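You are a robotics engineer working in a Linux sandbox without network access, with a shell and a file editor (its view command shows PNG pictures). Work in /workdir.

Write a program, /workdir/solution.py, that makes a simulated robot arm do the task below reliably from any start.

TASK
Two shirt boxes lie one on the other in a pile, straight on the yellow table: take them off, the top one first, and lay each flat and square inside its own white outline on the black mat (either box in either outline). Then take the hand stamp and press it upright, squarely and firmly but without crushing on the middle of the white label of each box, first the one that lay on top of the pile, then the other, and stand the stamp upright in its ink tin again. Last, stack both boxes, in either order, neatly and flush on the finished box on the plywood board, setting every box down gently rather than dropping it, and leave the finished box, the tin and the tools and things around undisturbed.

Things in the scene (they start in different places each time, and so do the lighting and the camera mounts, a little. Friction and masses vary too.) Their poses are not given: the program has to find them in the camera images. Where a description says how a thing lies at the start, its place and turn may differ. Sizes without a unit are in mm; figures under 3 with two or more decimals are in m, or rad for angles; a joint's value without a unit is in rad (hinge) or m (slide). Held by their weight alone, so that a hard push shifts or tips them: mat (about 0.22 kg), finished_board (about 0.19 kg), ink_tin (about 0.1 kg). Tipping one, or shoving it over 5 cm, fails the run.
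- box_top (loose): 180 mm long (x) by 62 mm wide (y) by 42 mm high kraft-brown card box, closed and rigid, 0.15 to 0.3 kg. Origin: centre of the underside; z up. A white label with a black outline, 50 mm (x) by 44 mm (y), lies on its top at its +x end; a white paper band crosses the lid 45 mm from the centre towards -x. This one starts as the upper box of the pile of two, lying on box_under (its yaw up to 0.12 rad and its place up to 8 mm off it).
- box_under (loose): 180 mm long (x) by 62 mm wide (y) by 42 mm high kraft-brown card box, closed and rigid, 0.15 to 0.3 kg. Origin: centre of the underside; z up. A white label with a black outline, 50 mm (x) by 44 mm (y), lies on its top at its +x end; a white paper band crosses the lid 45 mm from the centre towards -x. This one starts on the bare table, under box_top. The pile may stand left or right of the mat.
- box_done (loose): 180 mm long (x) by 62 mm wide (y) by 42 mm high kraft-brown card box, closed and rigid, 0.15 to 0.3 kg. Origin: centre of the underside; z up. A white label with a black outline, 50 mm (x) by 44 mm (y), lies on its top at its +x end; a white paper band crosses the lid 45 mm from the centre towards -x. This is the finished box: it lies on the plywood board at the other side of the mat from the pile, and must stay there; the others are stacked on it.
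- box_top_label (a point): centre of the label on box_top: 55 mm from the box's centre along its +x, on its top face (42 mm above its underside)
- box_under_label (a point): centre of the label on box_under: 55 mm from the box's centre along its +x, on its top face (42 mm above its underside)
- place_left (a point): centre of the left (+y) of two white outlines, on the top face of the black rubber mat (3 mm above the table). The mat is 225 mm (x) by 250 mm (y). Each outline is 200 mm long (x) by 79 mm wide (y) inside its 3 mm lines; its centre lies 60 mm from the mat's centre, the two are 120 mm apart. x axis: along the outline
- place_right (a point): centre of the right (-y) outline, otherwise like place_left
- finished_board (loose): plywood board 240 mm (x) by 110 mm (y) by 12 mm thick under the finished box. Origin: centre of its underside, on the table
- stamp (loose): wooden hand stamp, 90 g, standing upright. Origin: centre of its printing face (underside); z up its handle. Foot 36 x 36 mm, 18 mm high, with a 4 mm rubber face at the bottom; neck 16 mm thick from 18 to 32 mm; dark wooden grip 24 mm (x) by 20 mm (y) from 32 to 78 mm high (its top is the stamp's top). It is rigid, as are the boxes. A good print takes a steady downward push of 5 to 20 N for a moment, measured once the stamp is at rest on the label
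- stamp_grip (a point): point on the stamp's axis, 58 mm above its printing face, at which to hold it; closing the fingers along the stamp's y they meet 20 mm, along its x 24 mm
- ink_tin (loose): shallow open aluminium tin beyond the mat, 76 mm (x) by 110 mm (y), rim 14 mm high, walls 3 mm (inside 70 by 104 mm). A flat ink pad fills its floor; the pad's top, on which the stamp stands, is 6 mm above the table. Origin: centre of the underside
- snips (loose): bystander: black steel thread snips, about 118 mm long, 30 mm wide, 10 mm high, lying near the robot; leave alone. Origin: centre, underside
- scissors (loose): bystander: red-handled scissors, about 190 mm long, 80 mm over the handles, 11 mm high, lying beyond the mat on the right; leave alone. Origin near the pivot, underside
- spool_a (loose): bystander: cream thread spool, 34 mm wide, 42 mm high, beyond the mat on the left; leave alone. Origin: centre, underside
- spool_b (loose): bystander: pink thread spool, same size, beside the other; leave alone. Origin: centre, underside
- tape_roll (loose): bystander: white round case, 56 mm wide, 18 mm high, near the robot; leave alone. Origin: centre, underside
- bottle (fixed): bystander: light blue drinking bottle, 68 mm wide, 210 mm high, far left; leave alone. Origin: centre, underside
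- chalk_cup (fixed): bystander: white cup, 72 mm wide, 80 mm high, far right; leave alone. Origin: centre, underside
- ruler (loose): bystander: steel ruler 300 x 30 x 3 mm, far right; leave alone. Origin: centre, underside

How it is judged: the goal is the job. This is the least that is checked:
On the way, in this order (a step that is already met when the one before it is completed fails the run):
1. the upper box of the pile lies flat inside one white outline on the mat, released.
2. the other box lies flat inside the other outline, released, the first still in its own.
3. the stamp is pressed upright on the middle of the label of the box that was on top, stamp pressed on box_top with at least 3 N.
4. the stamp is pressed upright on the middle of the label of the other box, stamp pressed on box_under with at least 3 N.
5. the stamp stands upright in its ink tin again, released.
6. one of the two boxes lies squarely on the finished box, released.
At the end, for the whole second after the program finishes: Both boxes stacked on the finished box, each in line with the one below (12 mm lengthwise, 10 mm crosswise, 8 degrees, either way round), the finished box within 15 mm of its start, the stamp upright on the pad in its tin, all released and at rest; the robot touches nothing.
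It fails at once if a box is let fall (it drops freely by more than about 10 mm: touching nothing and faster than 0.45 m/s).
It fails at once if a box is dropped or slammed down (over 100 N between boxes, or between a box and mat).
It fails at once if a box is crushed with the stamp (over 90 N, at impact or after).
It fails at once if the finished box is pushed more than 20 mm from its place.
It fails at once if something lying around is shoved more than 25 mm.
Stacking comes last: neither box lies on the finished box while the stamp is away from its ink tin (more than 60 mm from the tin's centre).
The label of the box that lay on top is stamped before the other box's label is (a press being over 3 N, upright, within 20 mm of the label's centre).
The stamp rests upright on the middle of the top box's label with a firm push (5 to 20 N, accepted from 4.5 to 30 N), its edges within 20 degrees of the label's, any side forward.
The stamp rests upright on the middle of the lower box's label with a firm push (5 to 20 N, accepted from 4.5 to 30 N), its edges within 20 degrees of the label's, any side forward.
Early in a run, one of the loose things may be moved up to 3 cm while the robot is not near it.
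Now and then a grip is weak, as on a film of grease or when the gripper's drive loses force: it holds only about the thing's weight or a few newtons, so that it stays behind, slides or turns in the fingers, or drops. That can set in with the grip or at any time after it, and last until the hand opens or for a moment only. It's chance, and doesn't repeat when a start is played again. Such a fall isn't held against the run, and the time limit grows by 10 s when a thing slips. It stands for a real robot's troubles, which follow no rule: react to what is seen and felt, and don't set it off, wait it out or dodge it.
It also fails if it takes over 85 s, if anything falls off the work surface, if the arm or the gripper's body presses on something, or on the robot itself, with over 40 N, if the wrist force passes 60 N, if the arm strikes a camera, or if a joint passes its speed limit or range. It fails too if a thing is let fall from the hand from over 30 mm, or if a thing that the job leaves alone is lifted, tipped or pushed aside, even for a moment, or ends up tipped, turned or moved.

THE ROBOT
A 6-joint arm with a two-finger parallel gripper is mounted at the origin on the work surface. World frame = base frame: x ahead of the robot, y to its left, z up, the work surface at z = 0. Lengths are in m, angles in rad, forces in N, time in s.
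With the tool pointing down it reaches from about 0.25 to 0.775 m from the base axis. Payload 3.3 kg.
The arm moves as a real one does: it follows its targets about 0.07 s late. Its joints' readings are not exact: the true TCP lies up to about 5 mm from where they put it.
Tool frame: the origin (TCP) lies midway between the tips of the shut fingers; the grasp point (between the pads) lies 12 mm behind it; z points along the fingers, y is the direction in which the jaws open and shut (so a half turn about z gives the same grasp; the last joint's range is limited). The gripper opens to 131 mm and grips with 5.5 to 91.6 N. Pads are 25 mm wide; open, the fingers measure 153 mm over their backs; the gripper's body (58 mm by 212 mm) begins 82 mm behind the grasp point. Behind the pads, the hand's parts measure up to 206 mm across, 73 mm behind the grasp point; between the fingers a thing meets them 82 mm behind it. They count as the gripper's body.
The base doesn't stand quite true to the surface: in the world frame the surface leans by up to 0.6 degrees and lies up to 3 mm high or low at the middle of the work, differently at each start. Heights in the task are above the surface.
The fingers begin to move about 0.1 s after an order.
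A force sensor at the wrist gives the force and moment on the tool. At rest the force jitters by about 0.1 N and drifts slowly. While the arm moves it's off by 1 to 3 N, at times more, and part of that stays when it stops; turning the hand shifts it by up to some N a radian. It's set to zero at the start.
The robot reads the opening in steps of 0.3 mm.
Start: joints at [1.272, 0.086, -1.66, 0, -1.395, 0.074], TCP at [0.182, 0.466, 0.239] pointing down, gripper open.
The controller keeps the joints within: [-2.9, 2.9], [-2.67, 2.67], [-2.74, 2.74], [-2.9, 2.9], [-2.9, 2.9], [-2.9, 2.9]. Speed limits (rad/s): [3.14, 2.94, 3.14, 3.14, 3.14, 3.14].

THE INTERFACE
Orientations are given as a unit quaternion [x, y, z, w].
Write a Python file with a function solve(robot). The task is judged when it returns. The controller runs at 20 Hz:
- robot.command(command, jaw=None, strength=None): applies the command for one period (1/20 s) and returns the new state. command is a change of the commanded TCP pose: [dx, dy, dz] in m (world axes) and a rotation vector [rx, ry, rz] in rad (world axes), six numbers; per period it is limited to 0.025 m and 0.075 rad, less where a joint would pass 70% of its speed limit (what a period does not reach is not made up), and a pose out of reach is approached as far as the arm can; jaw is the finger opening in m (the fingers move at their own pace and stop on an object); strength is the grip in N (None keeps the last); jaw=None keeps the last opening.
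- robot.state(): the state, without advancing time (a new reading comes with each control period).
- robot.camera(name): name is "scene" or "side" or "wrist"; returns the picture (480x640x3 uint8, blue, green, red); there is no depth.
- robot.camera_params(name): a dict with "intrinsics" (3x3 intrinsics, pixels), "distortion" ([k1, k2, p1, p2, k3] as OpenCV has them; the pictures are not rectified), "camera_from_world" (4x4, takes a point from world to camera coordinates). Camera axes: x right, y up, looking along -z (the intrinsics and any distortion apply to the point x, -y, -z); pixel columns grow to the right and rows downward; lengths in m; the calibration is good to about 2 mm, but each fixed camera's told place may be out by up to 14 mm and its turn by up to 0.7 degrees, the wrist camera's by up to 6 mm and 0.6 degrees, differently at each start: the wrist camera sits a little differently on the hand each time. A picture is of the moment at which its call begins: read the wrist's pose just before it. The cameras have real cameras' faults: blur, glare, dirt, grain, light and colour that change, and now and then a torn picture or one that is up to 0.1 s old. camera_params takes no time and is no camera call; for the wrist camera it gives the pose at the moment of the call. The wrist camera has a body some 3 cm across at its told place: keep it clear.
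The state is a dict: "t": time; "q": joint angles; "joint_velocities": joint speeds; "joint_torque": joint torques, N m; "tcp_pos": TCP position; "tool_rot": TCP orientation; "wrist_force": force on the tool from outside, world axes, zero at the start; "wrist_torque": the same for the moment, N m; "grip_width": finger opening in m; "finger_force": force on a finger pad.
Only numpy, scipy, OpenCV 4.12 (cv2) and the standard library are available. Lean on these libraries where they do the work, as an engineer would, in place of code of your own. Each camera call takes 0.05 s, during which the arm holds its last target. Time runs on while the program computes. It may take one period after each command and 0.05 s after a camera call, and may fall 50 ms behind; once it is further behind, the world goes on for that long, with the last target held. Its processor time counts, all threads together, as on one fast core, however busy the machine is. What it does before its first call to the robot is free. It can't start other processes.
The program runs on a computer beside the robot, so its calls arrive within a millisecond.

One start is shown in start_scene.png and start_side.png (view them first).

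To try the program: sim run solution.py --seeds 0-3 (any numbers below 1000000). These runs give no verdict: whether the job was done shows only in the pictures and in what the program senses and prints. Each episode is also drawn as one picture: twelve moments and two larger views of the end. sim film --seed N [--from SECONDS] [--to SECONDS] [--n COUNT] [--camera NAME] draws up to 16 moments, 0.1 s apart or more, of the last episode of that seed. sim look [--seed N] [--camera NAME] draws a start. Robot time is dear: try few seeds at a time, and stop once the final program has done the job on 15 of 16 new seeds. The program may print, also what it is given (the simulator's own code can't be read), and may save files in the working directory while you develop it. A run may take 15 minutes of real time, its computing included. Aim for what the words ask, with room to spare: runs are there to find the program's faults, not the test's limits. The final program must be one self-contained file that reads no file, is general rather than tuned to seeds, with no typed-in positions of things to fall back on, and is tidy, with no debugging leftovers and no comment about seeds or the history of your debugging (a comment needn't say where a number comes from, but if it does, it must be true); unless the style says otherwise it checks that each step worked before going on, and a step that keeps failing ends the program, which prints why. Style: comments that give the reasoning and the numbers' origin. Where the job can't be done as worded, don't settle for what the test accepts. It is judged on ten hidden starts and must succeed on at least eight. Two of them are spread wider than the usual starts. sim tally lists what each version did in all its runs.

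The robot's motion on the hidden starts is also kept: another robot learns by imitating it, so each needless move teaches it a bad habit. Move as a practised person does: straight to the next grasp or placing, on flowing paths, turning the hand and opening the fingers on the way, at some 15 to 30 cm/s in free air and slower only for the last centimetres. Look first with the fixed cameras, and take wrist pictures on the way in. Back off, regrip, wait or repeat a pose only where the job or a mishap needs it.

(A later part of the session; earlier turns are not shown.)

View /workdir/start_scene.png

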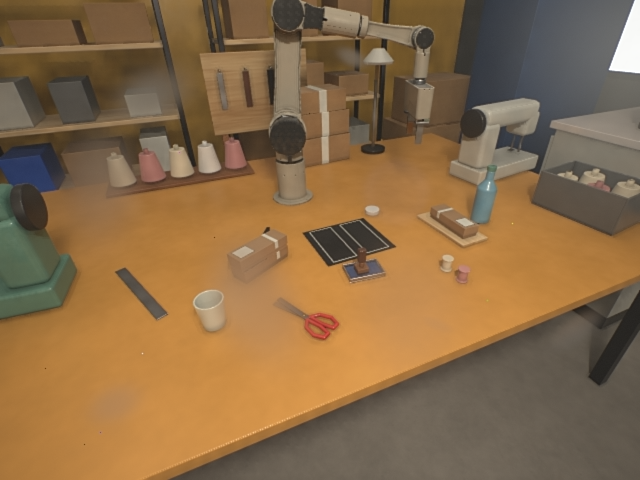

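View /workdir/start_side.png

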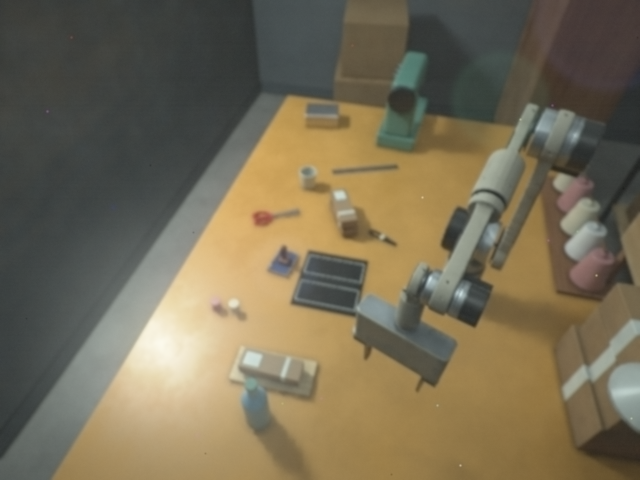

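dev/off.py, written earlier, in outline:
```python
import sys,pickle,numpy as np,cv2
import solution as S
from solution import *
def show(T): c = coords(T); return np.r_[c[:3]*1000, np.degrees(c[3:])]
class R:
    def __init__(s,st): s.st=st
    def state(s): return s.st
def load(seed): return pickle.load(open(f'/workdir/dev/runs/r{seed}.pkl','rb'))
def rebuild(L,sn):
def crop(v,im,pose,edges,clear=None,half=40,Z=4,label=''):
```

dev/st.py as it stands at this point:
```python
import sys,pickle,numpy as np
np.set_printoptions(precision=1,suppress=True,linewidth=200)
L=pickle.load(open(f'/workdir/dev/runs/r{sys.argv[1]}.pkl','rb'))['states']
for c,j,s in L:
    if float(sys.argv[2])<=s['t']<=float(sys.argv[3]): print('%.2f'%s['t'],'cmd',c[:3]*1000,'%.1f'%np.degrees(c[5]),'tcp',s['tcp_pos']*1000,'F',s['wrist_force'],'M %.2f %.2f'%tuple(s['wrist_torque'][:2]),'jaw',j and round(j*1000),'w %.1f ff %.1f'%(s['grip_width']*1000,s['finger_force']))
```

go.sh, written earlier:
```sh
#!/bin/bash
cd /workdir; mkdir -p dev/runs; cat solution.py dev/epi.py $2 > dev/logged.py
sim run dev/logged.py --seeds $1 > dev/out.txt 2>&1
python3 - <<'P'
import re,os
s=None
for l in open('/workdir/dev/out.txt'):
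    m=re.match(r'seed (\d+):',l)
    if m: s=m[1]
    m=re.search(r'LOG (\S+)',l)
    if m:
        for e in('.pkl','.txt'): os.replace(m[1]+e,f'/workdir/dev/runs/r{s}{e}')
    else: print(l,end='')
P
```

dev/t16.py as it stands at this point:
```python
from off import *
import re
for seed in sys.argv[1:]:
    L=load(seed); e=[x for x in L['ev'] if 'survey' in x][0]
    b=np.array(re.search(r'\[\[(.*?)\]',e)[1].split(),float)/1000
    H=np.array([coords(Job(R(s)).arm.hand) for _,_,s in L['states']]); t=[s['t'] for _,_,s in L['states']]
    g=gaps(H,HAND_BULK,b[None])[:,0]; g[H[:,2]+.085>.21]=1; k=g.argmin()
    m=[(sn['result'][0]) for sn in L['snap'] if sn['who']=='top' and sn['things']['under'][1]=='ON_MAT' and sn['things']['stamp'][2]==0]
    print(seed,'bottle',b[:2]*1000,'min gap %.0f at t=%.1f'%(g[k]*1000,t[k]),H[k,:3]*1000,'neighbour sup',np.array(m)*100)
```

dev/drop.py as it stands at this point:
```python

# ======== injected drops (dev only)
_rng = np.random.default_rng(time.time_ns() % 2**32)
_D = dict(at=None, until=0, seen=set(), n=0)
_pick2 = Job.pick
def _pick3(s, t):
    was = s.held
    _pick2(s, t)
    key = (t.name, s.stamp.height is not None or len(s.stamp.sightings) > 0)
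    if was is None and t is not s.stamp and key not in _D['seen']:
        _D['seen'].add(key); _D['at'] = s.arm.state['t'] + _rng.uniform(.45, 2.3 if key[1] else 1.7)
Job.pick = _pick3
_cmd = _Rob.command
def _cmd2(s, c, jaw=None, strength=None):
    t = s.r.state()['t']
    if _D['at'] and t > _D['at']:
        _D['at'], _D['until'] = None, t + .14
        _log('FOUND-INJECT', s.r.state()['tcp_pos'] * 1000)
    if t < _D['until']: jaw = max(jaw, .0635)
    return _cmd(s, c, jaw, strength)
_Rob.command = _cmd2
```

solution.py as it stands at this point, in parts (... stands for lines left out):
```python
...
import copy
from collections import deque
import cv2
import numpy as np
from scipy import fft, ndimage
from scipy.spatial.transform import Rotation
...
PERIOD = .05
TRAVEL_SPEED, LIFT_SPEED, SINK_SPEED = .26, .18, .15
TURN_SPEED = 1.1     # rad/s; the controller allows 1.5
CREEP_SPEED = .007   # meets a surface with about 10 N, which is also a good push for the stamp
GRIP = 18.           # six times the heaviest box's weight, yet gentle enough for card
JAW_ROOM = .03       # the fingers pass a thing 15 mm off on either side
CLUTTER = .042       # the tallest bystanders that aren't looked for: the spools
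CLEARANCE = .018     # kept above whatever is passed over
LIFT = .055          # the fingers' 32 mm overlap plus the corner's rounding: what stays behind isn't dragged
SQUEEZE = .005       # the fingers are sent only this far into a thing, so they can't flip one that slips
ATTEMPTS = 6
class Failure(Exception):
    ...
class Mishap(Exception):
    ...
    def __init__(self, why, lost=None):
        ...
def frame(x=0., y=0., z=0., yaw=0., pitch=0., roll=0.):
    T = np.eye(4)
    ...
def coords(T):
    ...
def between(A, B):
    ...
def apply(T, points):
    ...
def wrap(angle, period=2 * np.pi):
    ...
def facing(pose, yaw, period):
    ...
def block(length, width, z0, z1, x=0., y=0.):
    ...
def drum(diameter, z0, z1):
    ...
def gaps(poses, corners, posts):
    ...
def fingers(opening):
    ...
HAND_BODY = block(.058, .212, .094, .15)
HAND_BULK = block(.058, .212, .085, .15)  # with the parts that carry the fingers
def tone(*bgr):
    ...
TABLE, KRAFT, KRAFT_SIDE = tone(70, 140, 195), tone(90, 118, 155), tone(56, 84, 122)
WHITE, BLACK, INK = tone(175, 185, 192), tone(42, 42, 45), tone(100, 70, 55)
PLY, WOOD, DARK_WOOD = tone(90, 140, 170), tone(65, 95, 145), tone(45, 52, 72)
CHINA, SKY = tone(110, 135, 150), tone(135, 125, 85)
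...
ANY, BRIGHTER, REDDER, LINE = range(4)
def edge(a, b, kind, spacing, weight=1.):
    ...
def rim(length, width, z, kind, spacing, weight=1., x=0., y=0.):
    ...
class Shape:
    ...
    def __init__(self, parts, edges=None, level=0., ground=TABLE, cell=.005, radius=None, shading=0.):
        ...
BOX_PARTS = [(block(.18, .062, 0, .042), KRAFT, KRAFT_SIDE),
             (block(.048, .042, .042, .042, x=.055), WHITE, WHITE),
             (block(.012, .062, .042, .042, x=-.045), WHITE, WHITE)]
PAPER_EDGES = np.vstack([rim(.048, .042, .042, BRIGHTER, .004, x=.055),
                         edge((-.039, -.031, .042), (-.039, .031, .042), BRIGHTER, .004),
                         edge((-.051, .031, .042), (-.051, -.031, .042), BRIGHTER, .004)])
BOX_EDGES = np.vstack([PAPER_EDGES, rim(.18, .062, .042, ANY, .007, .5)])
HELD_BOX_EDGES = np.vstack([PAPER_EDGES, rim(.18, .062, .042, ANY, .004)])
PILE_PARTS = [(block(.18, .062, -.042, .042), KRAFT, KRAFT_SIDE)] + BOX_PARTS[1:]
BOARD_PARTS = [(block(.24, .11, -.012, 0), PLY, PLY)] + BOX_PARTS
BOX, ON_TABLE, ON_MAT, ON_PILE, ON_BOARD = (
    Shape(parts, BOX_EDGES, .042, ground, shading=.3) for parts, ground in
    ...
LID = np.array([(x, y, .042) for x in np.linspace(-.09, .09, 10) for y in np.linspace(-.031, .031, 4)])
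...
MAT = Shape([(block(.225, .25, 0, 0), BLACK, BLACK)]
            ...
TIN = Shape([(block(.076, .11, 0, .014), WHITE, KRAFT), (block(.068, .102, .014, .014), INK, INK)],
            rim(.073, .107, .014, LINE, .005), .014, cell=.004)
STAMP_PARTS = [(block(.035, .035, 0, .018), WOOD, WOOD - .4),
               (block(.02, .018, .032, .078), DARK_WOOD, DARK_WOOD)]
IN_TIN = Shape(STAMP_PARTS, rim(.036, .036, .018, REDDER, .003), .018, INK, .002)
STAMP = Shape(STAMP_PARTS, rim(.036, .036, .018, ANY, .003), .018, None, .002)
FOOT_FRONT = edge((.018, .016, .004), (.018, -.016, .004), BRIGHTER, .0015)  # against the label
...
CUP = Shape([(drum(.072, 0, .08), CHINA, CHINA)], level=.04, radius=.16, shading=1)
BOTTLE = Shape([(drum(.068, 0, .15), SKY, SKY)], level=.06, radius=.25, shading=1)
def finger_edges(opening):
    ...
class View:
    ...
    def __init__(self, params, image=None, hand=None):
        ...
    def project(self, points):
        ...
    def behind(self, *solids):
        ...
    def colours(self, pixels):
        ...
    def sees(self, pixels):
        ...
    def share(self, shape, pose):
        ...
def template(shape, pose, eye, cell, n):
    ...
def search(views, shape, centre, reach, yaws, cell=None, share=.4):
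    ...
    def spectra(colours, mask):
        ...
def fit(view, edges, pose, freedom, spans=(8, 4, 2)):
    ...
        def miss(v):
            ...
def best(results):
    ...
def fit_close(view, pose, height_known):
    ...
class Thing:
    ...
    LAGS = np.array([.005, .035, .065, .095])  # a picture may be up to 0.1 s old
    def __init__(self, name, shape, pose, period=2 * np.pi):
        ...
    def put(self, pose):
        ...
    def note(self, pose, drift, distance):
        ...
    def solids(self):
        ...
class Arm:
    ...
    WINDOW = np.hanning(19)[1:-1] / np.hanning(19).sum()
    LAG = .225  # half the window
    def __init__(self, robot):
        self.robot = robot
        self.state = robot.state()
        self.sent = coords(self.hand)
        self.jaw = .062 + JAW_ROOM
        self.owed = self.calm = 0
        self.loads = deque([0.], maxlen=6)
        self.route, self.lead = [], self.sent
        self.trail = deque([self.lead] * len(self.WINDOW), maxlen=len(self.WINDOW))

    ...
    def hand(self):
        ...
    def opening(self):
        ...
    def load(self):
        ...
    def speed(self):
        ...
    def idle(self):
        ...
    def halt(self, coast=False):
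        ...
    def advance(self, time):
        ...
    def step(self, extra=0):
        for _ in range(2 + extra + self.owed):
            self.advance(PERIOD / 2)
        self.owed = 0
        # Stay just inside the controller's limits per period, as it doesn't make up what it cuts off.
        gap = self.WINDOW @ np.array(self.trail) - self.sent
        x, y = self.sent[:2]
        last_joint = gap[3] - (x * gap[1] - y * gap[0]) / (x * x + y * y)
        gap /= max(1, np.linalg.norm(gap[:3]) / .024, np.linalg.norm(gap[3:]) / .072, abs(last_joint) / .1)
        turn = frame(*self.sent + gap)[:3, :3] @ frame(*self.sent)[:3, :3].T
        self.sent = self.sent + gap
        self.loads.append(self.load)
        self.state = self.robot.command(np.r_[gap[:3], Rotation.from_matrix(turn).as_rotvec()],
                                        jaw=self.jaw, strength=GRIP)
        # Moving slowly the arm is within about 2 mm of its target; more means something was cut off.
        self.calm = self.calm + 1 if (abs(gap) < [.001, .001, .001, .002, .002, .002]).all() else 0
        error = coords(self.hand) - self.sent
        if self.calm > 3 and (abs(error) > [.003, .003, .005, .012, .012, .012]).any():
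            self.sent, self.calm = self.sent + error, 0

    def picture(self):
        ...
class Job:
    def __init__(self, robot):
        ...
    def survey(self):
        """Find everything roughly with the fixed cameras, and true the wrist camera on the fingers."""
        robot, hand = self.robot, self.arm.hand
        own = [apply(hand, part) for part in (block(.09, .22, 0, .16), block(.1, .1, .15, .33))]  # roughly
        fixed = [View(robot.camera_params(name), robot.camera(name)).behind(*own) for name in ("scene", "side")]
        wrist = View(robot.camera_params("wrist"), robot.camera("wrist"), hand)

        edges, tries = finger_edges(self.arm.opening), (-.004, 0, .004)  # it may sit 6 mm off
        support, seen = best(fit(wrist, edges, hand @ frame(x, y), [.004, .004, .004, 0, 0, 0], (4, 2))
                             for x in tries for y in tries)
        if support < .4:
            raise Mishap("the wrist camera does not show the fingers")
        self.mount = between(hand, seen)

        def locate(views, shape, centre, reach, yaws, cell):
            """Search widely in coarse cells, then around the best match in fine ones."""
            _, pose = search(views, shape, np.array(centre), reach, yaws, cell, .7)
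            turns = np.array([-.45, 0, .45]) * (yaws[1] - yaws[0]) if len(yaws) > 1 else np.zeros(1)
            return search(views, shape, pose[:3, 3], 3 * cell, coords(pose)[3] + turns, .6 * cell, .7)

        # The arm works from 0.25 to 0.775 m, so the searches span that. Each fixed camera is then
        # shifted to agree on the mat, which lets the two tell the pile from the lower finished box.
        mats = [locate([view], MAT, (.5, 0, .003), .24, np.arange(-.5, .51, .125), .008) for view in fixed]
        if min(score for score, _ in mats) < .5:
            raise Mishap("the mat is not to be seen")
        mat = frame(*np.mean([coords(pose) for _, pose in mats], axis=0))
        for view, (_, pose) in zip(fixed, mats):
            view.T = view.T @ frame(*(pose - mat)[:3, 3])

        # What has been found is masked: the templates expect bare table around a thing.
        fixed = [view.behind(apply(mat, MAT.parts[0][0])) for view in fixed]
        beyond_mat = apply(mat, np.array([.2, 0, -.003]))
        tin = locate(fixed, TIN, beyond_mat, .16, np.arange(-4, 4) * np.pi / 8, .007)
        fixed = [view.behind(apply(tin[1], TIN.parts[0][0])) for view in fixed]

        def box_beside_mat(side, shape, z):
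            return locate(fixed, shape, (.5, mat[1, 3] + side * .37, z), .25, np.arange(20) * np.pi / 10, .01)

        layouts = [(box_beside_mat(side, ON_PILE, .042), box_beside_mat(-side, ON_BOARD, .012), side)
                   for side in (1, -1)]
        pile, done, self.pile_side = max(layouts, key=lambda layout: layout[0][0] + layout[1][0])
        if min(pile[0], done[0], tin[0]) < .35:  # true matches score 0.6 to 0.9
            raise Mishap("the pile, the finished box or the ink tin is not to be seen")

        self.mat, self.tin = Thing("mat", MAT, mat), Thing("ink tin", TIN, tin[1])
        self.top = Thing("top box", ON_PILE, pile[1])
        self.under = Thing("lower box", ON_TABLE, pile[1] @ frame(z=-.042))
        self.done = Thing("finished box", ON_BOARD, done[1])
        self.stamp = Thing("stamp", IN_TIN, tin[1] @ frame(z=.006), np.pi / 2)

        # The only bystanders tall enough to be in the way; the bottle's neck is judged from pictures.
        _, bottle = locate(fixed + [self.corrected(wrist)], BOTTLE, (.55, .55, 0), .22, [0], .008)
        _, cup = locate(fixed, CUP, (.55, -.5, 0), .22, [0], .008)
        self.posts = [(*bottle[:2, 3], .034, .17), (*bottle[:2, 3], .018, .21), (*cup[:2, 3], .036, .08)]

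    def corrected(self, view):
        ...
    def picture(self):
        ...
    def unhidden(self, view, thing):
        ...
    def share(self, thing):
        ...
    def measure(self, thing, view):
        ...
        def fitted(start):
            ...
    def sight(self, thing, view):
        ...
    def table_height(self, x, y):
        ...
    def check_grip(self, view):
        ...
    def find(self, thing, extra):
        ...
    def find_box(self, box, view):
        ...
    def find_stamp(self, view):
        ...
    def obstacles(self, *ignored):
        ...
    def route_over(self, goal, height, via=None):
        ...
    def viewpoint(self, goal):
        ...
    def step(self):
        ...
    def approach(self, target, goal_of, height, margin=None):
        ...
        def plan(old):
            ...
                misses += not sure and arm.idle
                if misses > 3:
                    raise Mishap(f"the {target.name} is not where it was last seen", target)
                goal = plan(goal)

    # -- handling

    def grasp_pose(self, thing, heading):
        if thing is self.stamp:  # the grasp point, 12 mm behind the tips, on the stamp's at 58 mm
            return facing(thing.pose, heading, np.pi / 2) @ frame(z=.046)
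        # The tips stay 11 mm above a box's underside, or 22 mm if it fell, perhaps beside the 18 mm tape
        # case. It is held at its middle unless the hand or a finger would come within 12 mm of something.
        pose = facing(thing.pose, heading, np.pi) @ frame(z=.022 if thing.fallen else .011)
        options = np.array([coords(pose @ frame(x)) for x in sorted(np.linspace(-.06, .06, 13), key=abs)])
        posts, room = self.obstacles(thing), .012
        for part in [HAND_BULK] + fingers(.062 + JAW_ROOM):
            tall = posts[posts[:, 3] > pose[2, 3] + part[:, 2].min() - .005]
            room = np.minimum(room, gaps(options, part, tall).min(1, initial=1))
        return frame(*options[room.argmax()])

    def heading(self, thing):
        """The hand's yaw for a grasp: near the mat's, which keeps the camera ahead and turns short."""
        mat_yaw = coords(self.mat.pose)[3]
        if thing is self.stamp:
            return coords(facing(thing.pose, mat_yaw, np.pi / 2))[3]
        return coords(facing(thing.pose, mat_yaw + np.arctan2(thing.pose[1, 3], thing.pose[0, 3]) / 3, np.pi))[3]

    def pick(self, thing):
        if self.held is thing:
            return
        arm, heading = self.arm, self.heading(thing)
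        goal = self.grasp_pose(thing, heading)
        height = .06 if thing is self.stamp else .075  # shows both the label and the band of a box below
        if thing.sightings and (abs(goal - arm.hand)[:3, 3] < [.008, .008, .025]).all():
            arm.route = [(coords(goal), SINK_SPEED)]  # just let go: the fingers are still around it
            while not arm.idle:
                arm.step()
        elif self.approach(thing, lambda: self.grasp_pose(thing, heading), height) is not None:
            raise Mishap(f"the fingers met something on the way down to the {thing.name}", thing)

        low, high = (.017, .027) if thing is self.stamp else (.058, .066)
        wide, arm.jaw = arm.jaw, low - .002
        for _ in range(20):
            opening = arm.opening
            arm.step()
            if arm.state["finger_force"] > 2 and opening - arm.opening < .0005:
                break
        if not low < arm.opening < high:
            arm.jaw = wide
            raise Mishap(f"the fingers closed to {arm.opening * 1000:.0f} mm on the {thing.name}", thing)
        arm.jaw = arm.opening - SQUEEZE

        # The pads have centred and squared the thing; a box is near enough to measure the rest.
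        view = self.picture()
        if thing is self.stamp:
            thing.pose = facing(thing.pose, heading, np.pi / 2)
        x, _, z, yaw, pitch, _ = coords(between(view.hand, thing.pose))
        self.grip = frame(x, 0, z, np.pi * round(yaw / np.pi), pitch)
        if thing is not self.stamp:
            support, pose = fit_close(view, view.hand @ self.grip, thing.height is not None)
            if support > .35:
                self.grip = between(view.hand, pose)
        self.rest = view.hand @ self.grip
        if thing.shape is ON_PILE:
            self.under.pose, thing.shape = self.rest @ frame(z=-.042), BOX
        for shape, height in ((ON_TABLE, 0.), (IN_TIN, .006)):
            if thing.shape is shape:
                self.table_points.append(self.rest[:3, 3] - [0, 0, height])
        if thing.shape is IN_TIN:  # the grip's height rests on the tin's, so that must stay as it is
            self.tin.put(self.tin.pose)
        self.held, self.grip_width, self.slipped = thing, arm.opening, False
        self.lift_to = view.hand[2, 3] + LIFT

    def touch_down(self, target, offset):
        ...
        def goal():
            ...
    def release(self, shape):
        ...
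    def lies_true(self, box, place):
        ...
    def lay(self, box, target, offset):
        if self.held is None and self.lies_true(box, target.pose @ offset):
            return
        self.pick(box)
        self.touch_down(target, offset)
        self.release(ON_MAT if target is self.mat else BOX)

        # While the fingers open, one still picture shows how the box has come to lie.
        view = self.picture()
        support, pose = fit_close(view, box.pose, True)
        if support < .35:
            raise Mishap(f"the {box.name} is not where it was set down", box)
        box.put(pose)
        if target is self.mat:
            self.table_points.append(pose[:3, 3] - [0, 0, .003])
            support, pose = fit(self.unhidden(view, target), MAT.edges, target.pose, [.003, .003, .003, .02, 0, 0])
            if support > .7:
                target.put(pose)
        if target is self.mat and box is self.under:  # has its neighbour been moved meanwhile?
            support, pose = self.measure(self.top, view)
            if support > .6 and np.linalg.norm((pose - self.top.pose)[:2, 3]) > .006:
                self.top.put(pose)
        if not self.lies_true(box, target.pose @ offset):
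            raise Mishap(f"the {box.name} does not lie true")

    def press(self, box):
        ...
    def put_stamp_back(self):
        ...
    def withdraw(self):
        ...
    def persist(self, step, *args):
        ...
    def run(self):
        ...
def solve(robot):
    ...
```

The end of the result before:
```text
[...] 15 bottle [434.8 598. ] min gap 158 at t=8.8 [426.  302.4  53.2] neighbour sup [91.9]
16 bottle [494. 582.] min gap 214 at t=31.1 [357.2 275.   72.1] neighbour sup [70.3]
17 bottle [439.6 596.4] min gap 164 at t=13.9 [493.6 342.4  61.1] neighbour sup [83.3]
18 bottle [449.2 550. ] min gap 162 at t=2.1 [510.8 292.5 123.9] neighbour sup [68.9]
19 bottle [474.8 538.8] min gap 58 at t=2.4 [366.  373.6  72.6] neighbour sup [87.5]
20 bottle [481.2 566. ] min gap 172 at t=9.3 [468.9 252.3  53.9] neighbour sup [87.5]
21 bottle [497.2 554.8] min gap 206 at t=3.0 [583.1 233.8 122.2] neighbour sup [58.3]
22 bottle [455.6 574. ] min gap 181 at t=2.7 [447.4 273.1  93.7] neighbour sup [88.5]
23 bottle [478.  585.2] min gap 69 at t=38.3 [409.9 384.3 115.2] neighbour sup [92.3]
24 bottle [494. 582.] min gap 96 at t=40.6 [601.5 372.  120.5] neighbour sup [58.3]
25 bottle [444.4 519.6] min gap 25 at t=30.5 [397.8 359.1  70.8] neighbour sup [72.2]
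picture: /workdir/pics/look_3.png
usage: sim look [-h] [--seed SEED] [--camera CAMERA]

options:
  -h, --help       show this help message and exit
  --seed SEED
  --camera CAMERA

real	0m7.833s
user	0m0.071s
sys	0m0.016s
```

```bash
cd /workdir/dev; cat > t17.py <<'E'
from off import *
import re
ims=[]
for seed in sys.argv[1:]:
    L=load(seed); e=[x for x in L['ev'] if 'survey' in x][0]
    b=np.array(re.search(r'\[\[(.*?)\]',e)[1].split(),float)/1000
    c=[]
    for k,(n,st,p,im) in enumerate(L['pics']):
        if n!='wrist': continue
        j=Job(R(st)); j.mount=L['snap'][0]['mount']; v=j.corrected(View(p,im,j.arm.hand))
        if v.sees(v.project(np.array([[[*b[:2],0],[*b[:2],.1]]]))).all() and np.abs(st['joint_velocities']).max()<.3: c.append((np.linalg.norm(st['tcp_pos'][:2]-b[:2]),k,v,im))
    for d,k,v,im in ([c[0],min(c,key=lambda x:x[0])] if c else []):
        o=cv2.resize(im[:340],None,fx=1,fy=1)
        for z,r in ((0,.034),(.08,.034),(.15,.034),(.17,.034),(.21,.018)):
            q=v.project(drum(2*r,z,z)[:12]+[*b[:2],0]); cv2.polylines(o,[q.round().astype(np.int32)],True,(0,0,255),1)
        cv2.putText(o,f'{seed}/{k}',(5,20),0,.6,(255,255,255),2); ims.append(o)
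sheet(ims,3)
E
python3 t17.py 6 25 19 23 5 14
```

View /workdir/dev/a.png

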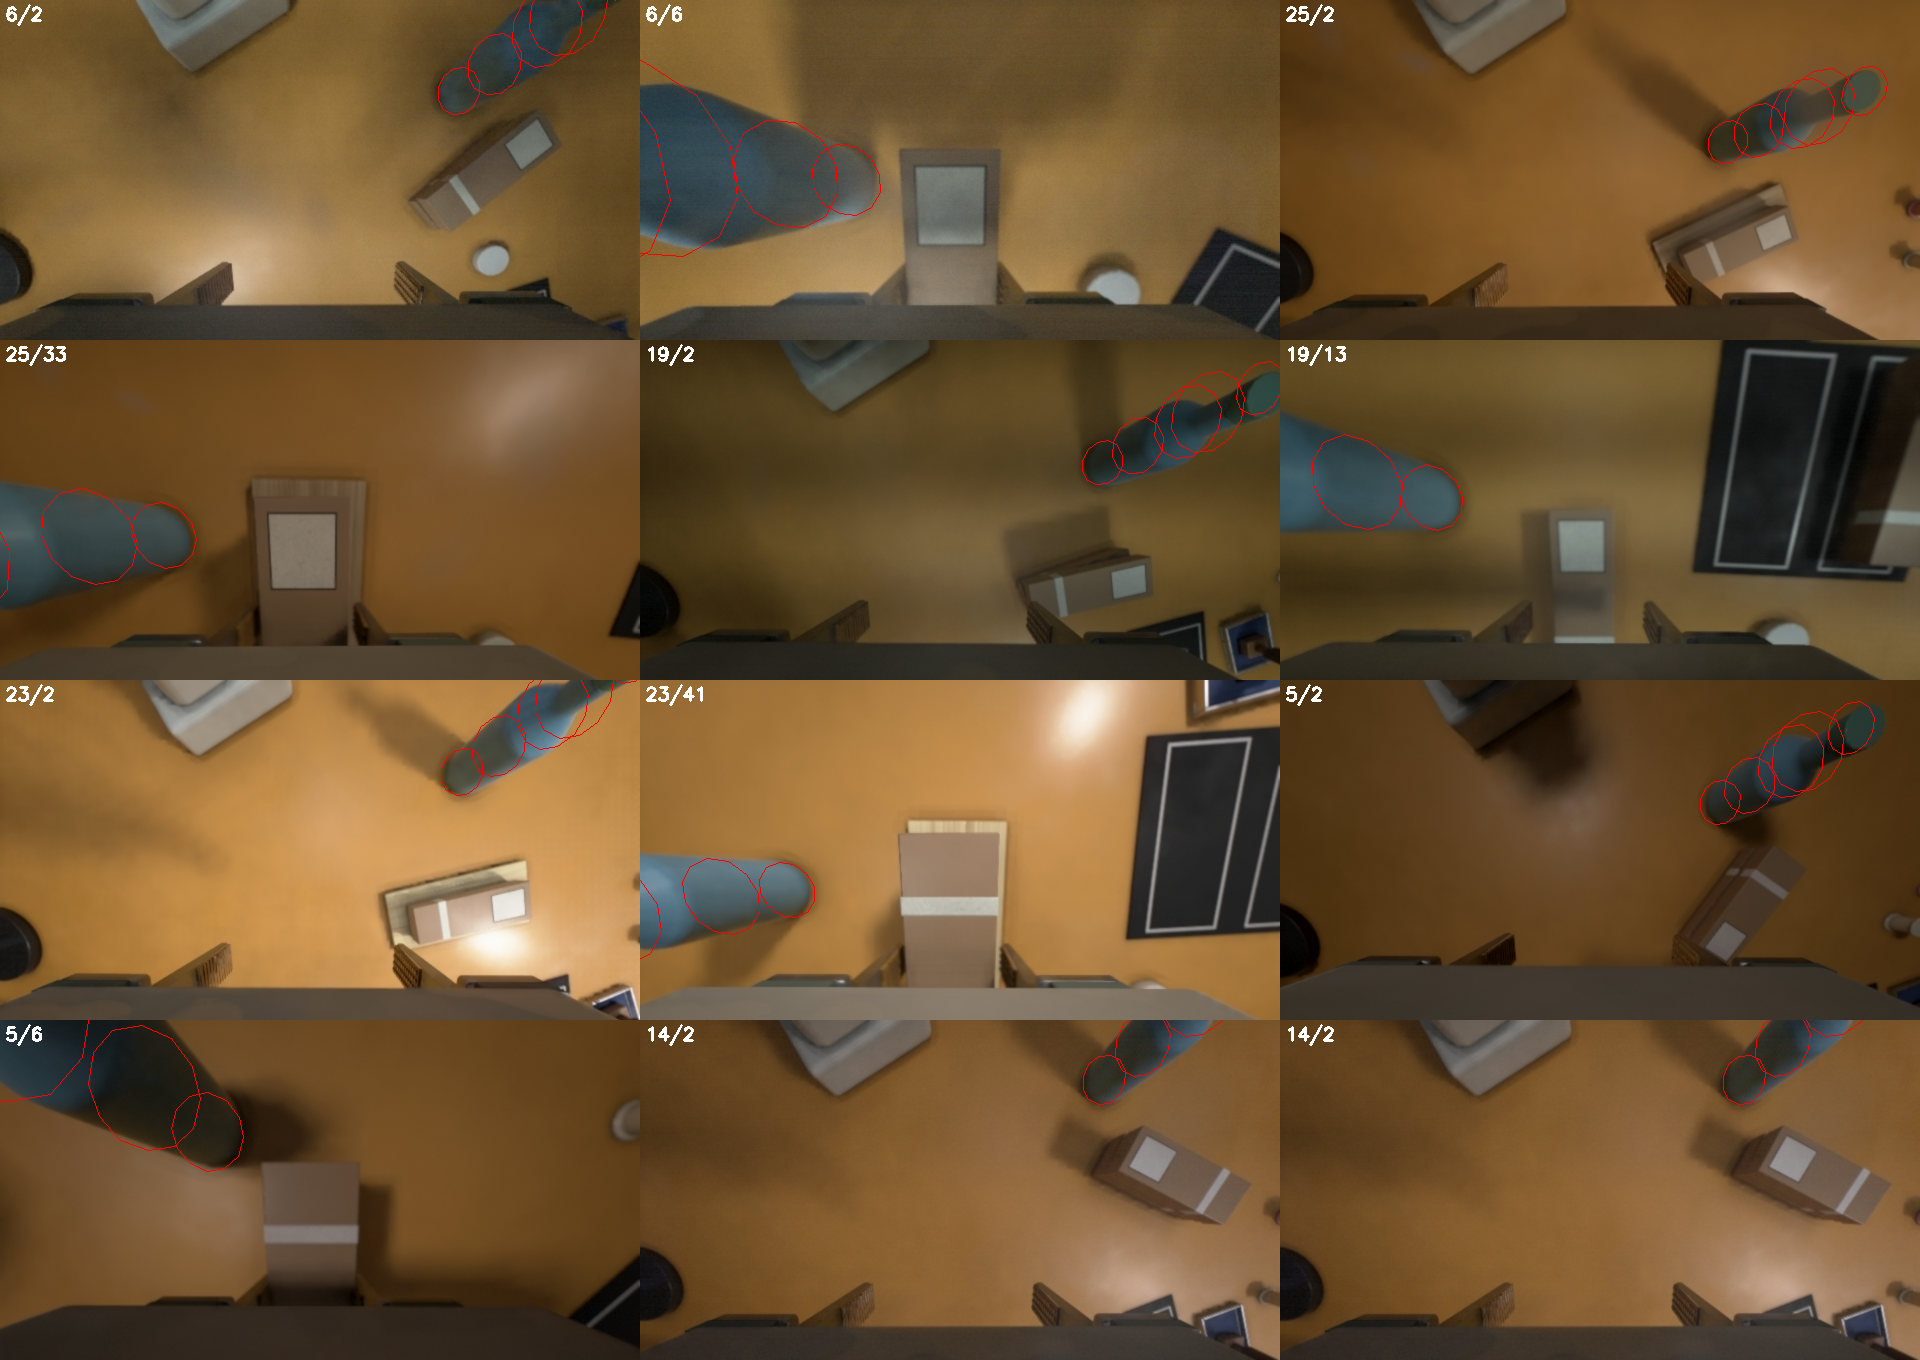

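```bash
cd /workdir && python3 - <<'E'
s=open('solution.py').read()
def rep(a,b,n=1):
    global s
    assert s.count(a)==n,(s.count(a),a)
    s=s.replace(a,b)
i=s.index("    def grasp_pose"); j=s.index("    def heading")
s=s[:i]+'''    def grasp_pose(self, thing, heading, place=None):
        if thing is self.stamp:  # the grasp point, 12 mm behind the tips, on the stamp's at 58 mm
            return facing(thing.pose, heading, np.pi / 2) @ frame(z=.046)
        # The tips stay 11 mm above a box's underside, or 22 mm if it fell, perhaps beside the 18 mm
        # tape case. It is held at its middle unless the hand or a finger would then come within 15 mm
        # of something, here or at the place it goes to.
        spots = [facing(thing.pose, heading, np.pi)]
        if place is not None:
            spots.append(facing(place, coords(self.mat.pose)[3], np.pi))
        options = [frame(x, 0, .022 if thing.fallen else .011) for x in sorted(np.linspace(-.07, .07, 15), key=abs)]
        posts, room = self.obstacles(thing), .015
        for spot in spots:
            poses = np.c_[(spot @ options)[:, :3, 3], np.full(len(options), coords(spot)[3])]
            for part in [HAND_BULK] + fingers(.062 + JAW_ROOM):
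                tall = posts[posts[:, 3] > poses[0, 2] + part[:, 2].min() - .003]
                room = np.minimum(room, gaps(poses, part, tall).min(1, initial=1))
        return spots[0] @ options[room.argmax()]

'''+s[j:]
rep("def pick(self, thing):","def pick(self, thing, place=None):")
rep("goal = self.grasp_pose(thing, heading)","goal = self.grasp_pose(thing, heading, place)")
rep("lambda: self.grasp_pose(thing, heading), height","lambda: self.grasp_pose(thing, heading, place), height")
rep("        self.pick(box)\n","        self.pick(box, target.pose @ offset)\n")
rep('''        wide, arm.jaw = arm.jaw, low - .002
''','''        wide, arm.jaw = arm.jaw, low - .002
        # Held off its middle, a box tries to turn between the pads.
        arm.strength = GRIP * max(1, abs(between(arm.hand, thing.pose)[0, 3]) / .025)
''')
rep("self.jaw = .062 + JAW_ROOM\n        self.owed","self.jaw, self.strength = .062 + JAW_ROOM, GRIP\n        self.owed")
rep("strength=GRIP)","strength=self.strength)")
rep("(*bottle[:2, 3], .034, .17)","(*bottle[:2, 3], .034, .155)")
rep("the bottle's neck is judged from pictures","the bottle's shoulder and neck are judged from pictures")
rep('''            support, pose = fit(self.unhidden(view, target), MAT.edges, target.pose, [.003, .003, .003, .02, 0, 0])
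            if support > .7:
                target.put(pose)
''','''            support, pose = fit(self.unhidden(view, target), MAT.edges, target.pose, [.003, .003, .003, .02, 0, 0])
            x, y, _, yaw, _, _ = coords(pose if support > .7 else target.pose)
            target.put(frame(x, y, box.height, yaw))
''')
open('solution.py','w').write(s)
E
sed -i 's/_hook(.pick., lambda s, r, t:/_hook("pick", lambda s, r, t, *a:/' dev/epi.py
sed -i 's/def _pick3(s, t):/def _pick3(s, t, *a):/; s/_pick2(s, t)/_pick2(s, t, *a)/' dev/drop.py
cat > dev/fake.py <<'E'

# ======== made-up bottles beside the pile and the finished box (dev only)
_sv = Job.survey
def _sv2(s):
    _sv(s); r = np.random.default_rng(time.time_ns() % 2**32)
    for t, d in ((s.top, .12), (s.done, .112)):
        p = facing(t.pose, 0, np.pi); b = apply(p, np.array([r.uniform(-.05, .05), np.sign(p[1, 3]) * d, 0]))
        s.posts += [(*b[:2], .034, .155), (*b[:2], .018, .21)]; _log('FOUND-FAKE', b * 1000)
Job.survey = _sv2
E
dev/go.sh 26-29 dev/fake.py 2>&1 | cut -c1-160 | grep -v drawn; grep -H CLOSED dev/runs/r2[6-9].txt | grep box | cut -c10-170
```

```text
seed 26: ran (38.84 s, 0.29 s of it while the program computed)
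  peaks (forces smoothed over 0.04 s; joint_speed as a share of its limit): {'wrist_N': 19.97, 'joint_speed': 0.33}
  printed:
    0.39 FOUND-FAKE [503.2 294.   42. ]
    0.39 FOUND-FAKE [ 520.8 -520.1   12. ]
    7.19 TOUCH top box on mat 8.49 rel [ 0.1  0.2 -1.9]
    7.44 LAID top box sup 1.00 [  -0.7    1.3    0.  -180. ]
    12.94 TOUCH lower box on mat 15.49 rel [0.2 0.5 1.1]
    13.19 LAID lower box sup 0.00 [  0.9   0.8   0.  179.5]
    13.19 LAID top box sup 0.00 [ -0.6   1.4  -1.1 179.8]
    18.69 TOUCH stamp on top box 13.39 rel [-0.2 -0.1 -0.9]
    19.29 PRESSED top box 14.17
    21.54 TOUCH stamp on lower box 15.28 rel [-0.2 -0.1 -2.5]
    22.14 PRESSED lower box 15.34
    24.84 TOUCH stamp on ink tin 7.05 rel [ 0.3  0.3 -1. ]
    30.49 TOUCH top box on finished box 7.70 rel [ 0.1  0.2 -2.3] plane err 3.16
    30.74 LAID top box sup 0.88 [  0.3   0.   -2.3 180. ]
    36.64 TOUCH lower box on top box 6.24 rel [-0.8  0.1  1.7]
    36.89 LAID lower box sup 0.83 [-0.7  0.2  1.7 -0.1]
seed 27: ran (42.24 s, 0.44 s of it while the program computed)
  peaks (forces smoothed over 0.04 s; joint_speed as a share of its limit): {'wrist_N': 15.08, 'joint_speed': 0.34}
  printed:
    17.3 s: the stamp stayed behind
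    0.47 FOUND-FAKE [ 519.8 -440.8   42. ]
    0.47 FOUND-FAKE [440.4 507.6  12. ]
    8.22 TOUCH top box on mat 16.10 rel [ 0.1  0.8 -0.2]
    8.47 LAID top box sup 1.00 [  -0.9    0.3    0.  -178.9]
    14.22 TOUCH lower box on mat 8.15 rel [ 0.1 -0.1 -0.2]
    14.47 LAID lower box sup 0.00 [   1.     0.6    0.  -179.2]
    14.47 LAID top box sup 0.00 [   0.3    0.6    0.2 -179.2]
    21.43 TOUCH stamp on top box 3.72 rel [-0.2 -0.1 -0.7]
    22.02 PRESSED top box 10.40
    24.07 TOUCH stamp on lower box 7.99 rel [-0.3 -0.5 -1.3]
    24.68 PRESSED lower box 10.39
    27.23 TOUCH stamp on ink tin 3.72 rel [ 0.2  0.1 -0.4]
    31.02   grip sup 0.81 SLIPPED [  56.4    0.1  -23.7 -179.8   -6.7   -0. ]
    31.23   grip sup 0.65 SLIPPED [  56.4    0.1  -23.7 -179.8   -6.7   -0. ]
    31.57   grip sup 0.60 SLIPPED [  56.4    0.1  -23.7 -179.8   -6.7   -0. ]
    31.93   grip sup 0.66 SLIPPED [  56.4    0.1  -23.7 -179.8   -6.7   -0. ]
    32.12   grip sup 0.74 SLIPPED [  56.4    0.1  -23.7 -179.8   -6.7   -0. ]
    33.48 TOUCH top box on finished box 7.90 rel [ 0.2  0.3 -1.5] plane err -2.32
    33.73 LAID top box sup 0.81 [  0.2   0.3  -1.5 179.5]
    40.04 TOUCH lower box on top box 7.28 rel [-0.7 -0.4  3.6]
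    40.29 LAID lower box sup 0.65 [-0.6  0.1  3.6 -0.5]
seed 28: stopped at 16.15 s: the force at the wrist passed 60 N (16.15 s, 0.74 s of it while the program computed)
  peaks (forces smoothed over 0.04 s; joint_speed as a share of its limit): {'wrist_N': 64.52, 'joint_speed': 0.69}
  printed:
    0.77 FOUND-FAKE [ 578.9 -236.3   42. ]
    0.77 FOUND-FAKE [361.6 517.1  12. ]
    7.54   grip sup 0.50 SLIPPED [ -54.9    0.3  -18.2 -180.     0.8    0. ]
    7.89   grip sup 0.88 SLIPPED [ -54.9    0.3  -18.2 -180.     0.8    0. ]
    9.44 TOUCH top box on mat 5.02 rel [ 0.1  0.2 -3.5]
    9.69 LAID top box sup 1.00 [  0.8   0.4   0.  179.3]
    15.44   grip sup 0.50 SLIPPED [-71.9   1.5  13.3 180.  -17.8   0. ]
    15.64   grip sup 0.50 SLIPPED [-71.9   1.5  13.3 180.  -17.8   0. ]
seed 29: ran (44.98 s, 0.88 s of it while the program computed)
  peaks (forces smoothed over 0.04 s; joint_speed as a share of its limit): {'wrist_N': 18.11, 'joint_speed': 0.34}
  printed:
    23.3 s: the stamp gave way in the fingers on the top box
    0.98 FOUND-FAKE [ 395.1 -515.8   42. ]
    0.98 FOUND-FAKE [428.5 538.6  12. ]
    9.73 TOUCH top box on mat 3.96 rel [ 0.1  0.3 -1.5]
    9.98 LAID top box sup 0.98 [-1.1 -0.3  0.   0.5]
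    16.88 TOUCH lower box on mat 8.82 rel [0.2 0.3 1. ]
    17.13 LAID lower box sup 0.14 [0.9 1.  0.  0. ]
    17.13 LAID top box sup 0.14 [ 0.2  0.5 -1.   0.3]
    22.33 TOUCH stamp on top box 2.57 rel [ 0.4  0.3 -3.4]
    25.63 TOUCH stamp on top box 4.56 rel [ 0.2  0.3 -0.2]
    26.23 PRESSED top box 9.80
    28.13 TOUCH stamp on lower box 10.17 rel [ 0.3 -0.1 -0.1]
    28.73 PRESSED lower box 11.00
    30.63 TOUCH stamp on ink tin 7.12 rel [0.9 0.3 3.7]
    36.28 TOUCH top box on finished box 11.33 rel [0.6 1.3 1.4] plane err -0.11
    36.53 LAID top box sup 0.88 [ 0.4  1.4  1.4 -0.3]
    42.78 TOUCH lower box on top box 9.65 rel [ 0.1  0.3 -0.2]
    43.03 LAID lower box sup 0.91 [-0.1  0.6 -0.2 -0.3]
4 run
r26.txt:3.64 CLOSED top box ff 29.28 61.98 sup 0.76 [ 42.   -0.3 -12.7 179.4   0.   -0. ] expected [  40.4    0.3  -10.8 -180.     0.     0. ]
r26.txt:10.34 CLOSED lower box ff 29.74 61.98 sup 0.47 [ 41.2  -0.3 -11.3 179.7   0.   -0. ] expected [ 40.2  -0.3 -10.6 180.    0.    0. ]
r26.txt:27.59 CLOSED top box ff 50.21 61.69 sup 0.76 [ 70.9  -0.1 -12.5 179.7  -0.1   0. ] expected [  69.4    0.9  -12.5 -179.9   -0.1   -0.1]
r26.txt:33.74 CLOSED lower box ff 49.75 61.69 sup 0.72 [  69.3    0.2  -12.4 -180.    -0.1   -0. ] expected [  69.1    0.2  -12.4 -179.9   -0.1    0. ]
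r27.txt:5.03 CLOSED top box ff 51.26 61.69 sup 0.83 [  70.4    0.8  -12.8 -179.7   -0.    -0. ] expected [  70.1    0.   -11.5 -180.    -0.    -0. ]
r27.txt:11.47 CLOSED lower box ff 43.45 61.69 sup 0.50 [  60.9    0.8   -9.7 -179.7    0.     0. ] expected [ 60.2  -0.4 -10.7 180.    0.    0. ]
r27.txt:29.93 CLOSED top box ff 42.65 61.69 sup 0.62 [  58.9    0.1  -12.4 -179.8   -0.1   -0. ] expected [ 59.2  -0.9 -12.4 179.9  -0.1   0. ]
r27.txt:37.08 CLOSED lower box ff 28.67 61.98 sup 0.72 [ 40.1   0.9 -11.6 179.4  -0.1   0. ] expected [ 39.6  -0.6 -11.6 179.9  -0.1   0. ]
r28.txt:5.17 CLOSED top box ff 42.69 61.98 sup 0.56 [ -61.3    0.3  -15.  -180.    -0.    -0. ] expected [ -59.7   -0.1  -11.4 -180.    -0.    -0. ]
r28.txt:13.19 CLOSED lower box ff 50.06 61.69 sup 0.50 [-70.3   1.5 -11.3 180.   -0.    0. ] expected [ -70.    -0.   -11.4 -180.    -0.    -0. ]
r29.txt:5.73 CLOSED top box ff 42.58 61.98 sup 0.83 [ 60.    0.8 -11.4  -0.7   0.   -0. ] expected [ 59.8  -0.  -11.8  -0.    0.    0. ]
r29.txt:13.63 CLOSED lower box ff 35.35 61.98 sup 0.77 [ 50.1   0.8 -11.4  -0.8   0.   -0. ] expected [ 49.9  -0.2 -11.5  -0.    0.    0. ]
r29.txt:33.43 CLOSED top box ff 35.77 61.98 sup 0.99 [ 50.7   0.4 -12.3  -0.7   0.1  -0. ] expected [ 49.8  -1.5 -12.3  -0.    0.1  -0.1]
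r29.txt:39.68 CLOSED lower box ff 17.94 61.98 sup 0.56 [ 20.1   0.9 -12.1  -0.1   0.1  -0. ] expected [ 19.5  -0.7 -12.1  -0.1   0.1   0. ]
```

```bash
cd /workdir; python3 dev/st.py 29 21.5 23.4; awk '$1>17 && $1<26' dev/runs/r29.txt | grep -v PIC| cut -c1-200; grep -E "LAID|TOUCH|sight top" dev/runs/r29.txt | head -8 | cut -c1-200
```

```text
21.53 cmd [ 0.   0.  -0.3] 0.0 tcp [481.  148.8  92.4] F [ 0.4 -5.6 -0.9] M 0.06 0.01 jaw 19 w 24.1 ff 16.5
21.58 cmd [ 0.   0.  -0.4] 0.0 tcp [480.9 148.8  91.9] F [ 0.5 -5.4 -0.7] M 0.05 0.00 jaw 19 w 24.1 ff 16.5
21.63 cmd [ 0.   0.  -0.3] 0.0 tcp [480.8 148.8  91.5] F [ 0.4 -5.6 -1. ] M 0.05 -0.00 jaw 19 w 24.1 ff 16.5
21.68 cmd [ 0.   0.  -0.4] 0.0 tcp [480.8 148.8  91. ] F [ 0.4 -5.4 -0.8] M 0.04 -0.00 jaw 19 w 24.1 ff 16.5
21.73 cmd [ 0.   0.  -0.3] 0.0 tcp [480.7 148.8  90.6] F [ 0.5 -5.8 -0.9] M 0.04 -0.01 jaw 19 w 24.1 ff 16.5
21.78 cmd [ 0.   0.  -0.4] 0.0 tcp [480.7 148.9  90.2] F [ 0.5 -5.5 -0.7] M 0.05 0.02 jaw 19 w 24.1 ff 16.5
21.83 cmd [ 0.   0.  -0.3] 0.0 tcp [480.6 149.   89.8] F [ 0.5 -5.5 -0.9] M 0.06 0.01 jaw 19 w 24.1 ff 16.5
21.88 cmd [ 0.   0.  -0.3] 0.0 tcp [480.6 149.   89.5] F [ 0.5 -5.4 -0.9] M 0.04 -0.00 jaw 19 w 24.1 ff 16.5
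21.93 cmd [ 0.   0.  -0.4] 0.0 tcp [480.6 149.   89.1] F [ 0.3 -5.7 -0.9] M 0.05 0.00 jaw 19 w 24.1 ff 16.5
21.98 cmd [ 0.   0.  -0.3] 0.0 tcp [480.6 149.1  88.7] F [ 0.4 -5.6 -1. ] M 0.04 0.01 jaw 19 w 24.1 ff 16.5
22.03 cmd [ 0.   0.  -0.4] 0.0 tcp [480.5 149.1  88.4] F [ 0.3 -5.4 -0.9] M 0.04 0.00 jaw 19 w 24.1 ff 16.5
22.08 cmd [ 0.   0.  -0.3] 0.0 tcp [480.5 149.1  88. ] F [ 0.4 -5.6 -0.8] M 0.04 0.01 jaw 19 w 24.1 ff 16.5
22.13 cmd [ 0.   0.  -0.3] 0.0 tcp [480.5 149.1  87.7] F [ 0.5 -5.6 -0.6] M 0.05 0.01 jaw 19 w 24.1 ff 16.5
22.18 cmd [ 0.   0.  -0.4] 0.0 tcp [480.5 149.1  87.3] F [ 0.4 -5.8 -0.8] M 0.06 -0.01 jaw 19 w 24.1 ff 16.5
22.23 cmd [ 0.   0.  -0.3] 0.0 tcp [480.5 149.1  87. ] F [ 0.5 -5.6 -0.6] M 0.05 0.00 jaw 19 w 24.1 ff 16.5
22.28 cmd [ 0.   0.  -0.4] 0.0 tcp [480.7 149.1  86.7] F [ 0.6 -5.6  1.5] M -0.02 0.01 jaw 19 w 24.1 ff 16.5
22.33 cmd [ 0.   0.  -0.3] 0.0 tcp [480.7 149.2  86.5] F [ 0.5 -5.9  1.8] M -0.10 0.01 jaw 19 w 24.1 ff 16.5
22.38 cmd [0. 0. 0.] 0.0 tcp [480.7 149.2  86.2] F [ 0.6 -5.9  1.7] M -0.10 -0.01 jaw 19 w 24.1 ff 16.5
22.43 cmd [ 0.  0. -0.] 0.0 tcp [480.7 149.2  86. ] F [ 0.6 -5.7  1.7] M -0.03 -0.02 jaw 19 w 24.1 ff 16.5
22.48 cmd [ 0.  0. -0.] 0.0 tcp [480.6 149.1  85.9] F [ 0.6 -5.6  1.6] M -0.01 -0.03 jaw 19 w 24.1 ff 16.5
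22.53 cmd [ 0.  0. -0.] 0.0 tcp [480.7 149.2  85.9] F [ 0.5 -5.7  1.7] M -0.01 -0.02 jaw 19 w 24.1 ff 16.5
22.58 cmd [ 0.   0.  -0.1] 0.0 tcp [480.7 149.1  85.9] F [ 0.4 -5.7  1.7] M -0.02 -0.01 jaw 19 w 24.1 ff 16.5
22.63 cmd [ 0.   0.  -0.1] 0.0 tcp [480.7 149.1  85.9] F [ 0.5 -5.6  1.7] M -0.03 -0.02 jaw 19 w 24.1 ff 16.5
22.68 cmd [ 0.   0.  -0.2] 0.0 tcp [480.7 149.1  85.8] F [ 0.6 -5.7  1.7] M -0.03 -0.01 jaw 19 w 24.1 ff 16.5
22.73 cmd [ 0.   0.  -0.2] 0.0 tcp [480.6 149.1  85.6] F [ 0.4 -5.4  1.8] M -0.00 -0.01 jaw 19 w 24.1 ff 16.5
22.78 cmd [ 0.   0.  -0.2] 0.0 tcp [480.6 149.1  85.3] F [ 0.4 -5.3  1.6] M 0.04 -0.02 jaw 19 w 24.1 ff 16.5
22.83 cmd [ 0.   0.  -0.2] 0.0 tcp [480.6 149.1  85.1] F [ 0.3 -5.2  1.6] M 0.08 -0.01 jaw 19 w 24.1 ff 16.5
22.88 cmd [ 0.   0.  -0.2] 0.0 tcp [480.6 149.1  84.8] F [ 0.5 -5.2  1.7] M 0.11 -0.01 jaw 19 w 24.1 ff 16.5
22.93 cmd [ 0.   0.  -0.2] 0.0 tcp [480.5 149.1  84.6] F [ 0.7 -5.2  1.5] M 0.13 -0.02 jaw 19 w 24.1 ff 16.5
22.98 cmd [ 0.   0.  -0.2] 0.0 tcp [480.5 149.1  84.4] F [ 0.6 -5.1  1.7] M 0.13 -0.00 jaw 19 w 24.1 ff 16.5
23.03 cmd [ 0.   0.  -0.2] 0.0 tcp [480.5 149.1  84.2] F [ 0.6 -5.   1.6] M 0.14 0.01 jaw 19 w 24.1 ff 16.5
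23.08 cmd [ 0.   0.  -0.1] 0.0 tcp [480.5 149.1  84.1] F [ 0.5 -4.9  1.8] M 0.14 -0.01 jaw 19 w 24.1 ff 16.5
23.13 cmd [ 0.   0.  -0.1] 0.0 tcp [480.5 149.1  83.9] F [ 0.5 -5.3  1.8] M 0.11 -0.02 jaw 19 w 24.1 ff 16.5
23.18 cmd [ 0.  0. -0.] 0.0 tcp [480.5 149.1  83.9] F [ 0.6 -5.5  1.6] M 0.04 -0.03 jaw 19 w 24.1 ff 16.5
23.23 cmd [ 0.  0. -0.] 0.0 tcp [480.5 149.1  83.8] F [ 0.6 -5.4  1.6] M 0.05 -0.03 jaw 54 w 24.1 ff 16.5
23.28 cmd [ 0.  0. -0.] 0.0 tcp [480.5 149.1  83.8] F [ 0.6 -5.5  1.6] M 0.04 -0.03 jaw 54 w 24.1 ff 16.5
23.33 cmd [0. 0. 0.] 0.0 tcp [480.4 149.1  83.8] F [ 0.3 -5.5  0.3] M 0.04 -0.02 jaw 54 w 28.9 ff 0.0
23.38 cmd [0.  0.  0.1] 0.0 tcp [480.3 149.1  83.7] F [ 0.3 -5.6  0.2] M 0.05 0.02 jaw 54 w 38.5 ff 0.0
17.13 LAID lower box sup 0.14 [0.9 1.  0.  0. ]
17.13 LAID top box sup 0.14 [ 0.2  0.5 -1.   0.3]
18.03   sight ink tin False score 0.64 sup 0.67 [634.3  61.    1.    4.9   0.    0. ] -> [633.   60.8   0.8   4.9] hand [458.3  44.7  80.2  -0.2] v [253.5  36.9  40. ]
18.03   sight stamp False score 0.43 sup 0.50 [632.7  68.    6.8 -20.1   0.    0. ] -> [631.4  67.8   6.6 -20.1] hand [458.3  44.7  80.2  -0.2] v [253.5  36.9  40. ]
18.23   sight ink tin True score 0.76 sup 0.85 [634.1  60.4   0.9   5.1  -0.    0. ] -> [632.9  60.5   0.7   5. ] hand [507.1  51.7  89.4  -0.5] v [266.1  38.9  58.5]
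18.23   sight stamp True score 0.38 sup 0.46 [632.6  67.7   6.7 -20.3  -0.    0. ] -> [631.3  67.7   6.5 -20.2] hand [507.1  51.7  89.4  -0.5] v [266.1  38.9  58.5]
18.78   sight ink tin True score 0.81 sup 1.00 [638.7  60.5  -5.2   3.5  -0.    0. ] -> [637.3  60.4  -2.8   4.5] hand [629.3  71.1 101.3 -19.3] v [ 64.1   9.7 -89.5]
18.78   sight stamp True score 0.61 sup 1.00 [637.5  67.6   3.2 -21.3  -0.    0. ] -> [636.1  67.6   4.6 -20.5] hand [629.3  71.1 101.3 -19.3] v [ 64.1   9.7 -89.5]
19.58 CLOSED stamp ff 17.73 24.05 sup 0.96 [  1.    0.  -45.    0.   -0.1   0. ] expected [  1.    0.4 -45.   -0.   -0.1   0.1]
20.98   grip sup 1.00  [  1.    0.  -45.    0.   -0.1   0. ]
20.98   sight top box True score 0.61 sup 0.69 [425.2 149.5   2.9  -1.3   0.    0. ] -> [426.3 150.1   2.9  -1.3] hand [485.  146.8 114.5  -1.8] v [-70.5  46.2 -87. ]
22.33 TOUCH stamp on top box 2.57 rel [ 0.4  0.3 -3.4]
23.33 MISHAP in press the stamp gave way in the fingers on the top box
24.23 CLOSED stamp ff 17.96 24.05 sup 0.69 [  0.3   0.  -45.9   0.    0.    0. ] expected [  0.3  -0.4 -45.9   0.    0.   -0. ]
24.38   grip sup 1.00  [  0.3   0.  -45.9   0.    0.    0. ]
24.38   sight top box True score 0.61 sup 0.86 [425.4 149.5   2.9  -1.2   0.   -0. ] -> [426.2 150.    2.9  -1.3] hand [481.4 149.5  91.3  -1.3] v [-1.2 -0.5  6.1]
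25.63 TOUCH stamp on top box 4.56 rel [ 0.2  0.3 -0.2]
4.08   sight top box False score 0.66 sup 0.73 [ 357.1 -409.7   46.3    6.     0.     0. ] -> [ 357.2 -408.2   46.4    6.1] hand [ 275.7 -233.4  150.9   20.1] v [  35.8 -263.   -31.1]
4.23   sight top box True score 0.82 sup 0.76 [ 356.8 -409.2   46.7    5.9    0.     0. ] -> [ 357.  -408.2   46.6    6. ] hand [ 279.7 -268.   146.    17.7] v [   7.5 -185.8   -9.5]
4.83   sight top box True score 0.78 sup 0.87 [ 355.8 -408.3   47.5    6.     0.     0. ] -> [ 356.2 -407.8   47.4    6. ] hand [ 297.6 -410.2  125.1    6.5] v [  15.3 -113.9 -100.8]
9.73 TOUCH top box on mat 3.96 rel [ 0.1  0.3 -1.5]
9.98 LAID top box sup 0.98 [-1.1 -0.3  0.   0.5]
16.88 TOUCH lower box on mat 8.82 rel [0.2 0.3 1. ]
17.13 LAID lower box sup 0.14 [0.9 1.  0.  0. ]
17.13 LAID top box sup 0.14 [ 0.2  0.5 -1.   0.3]
```

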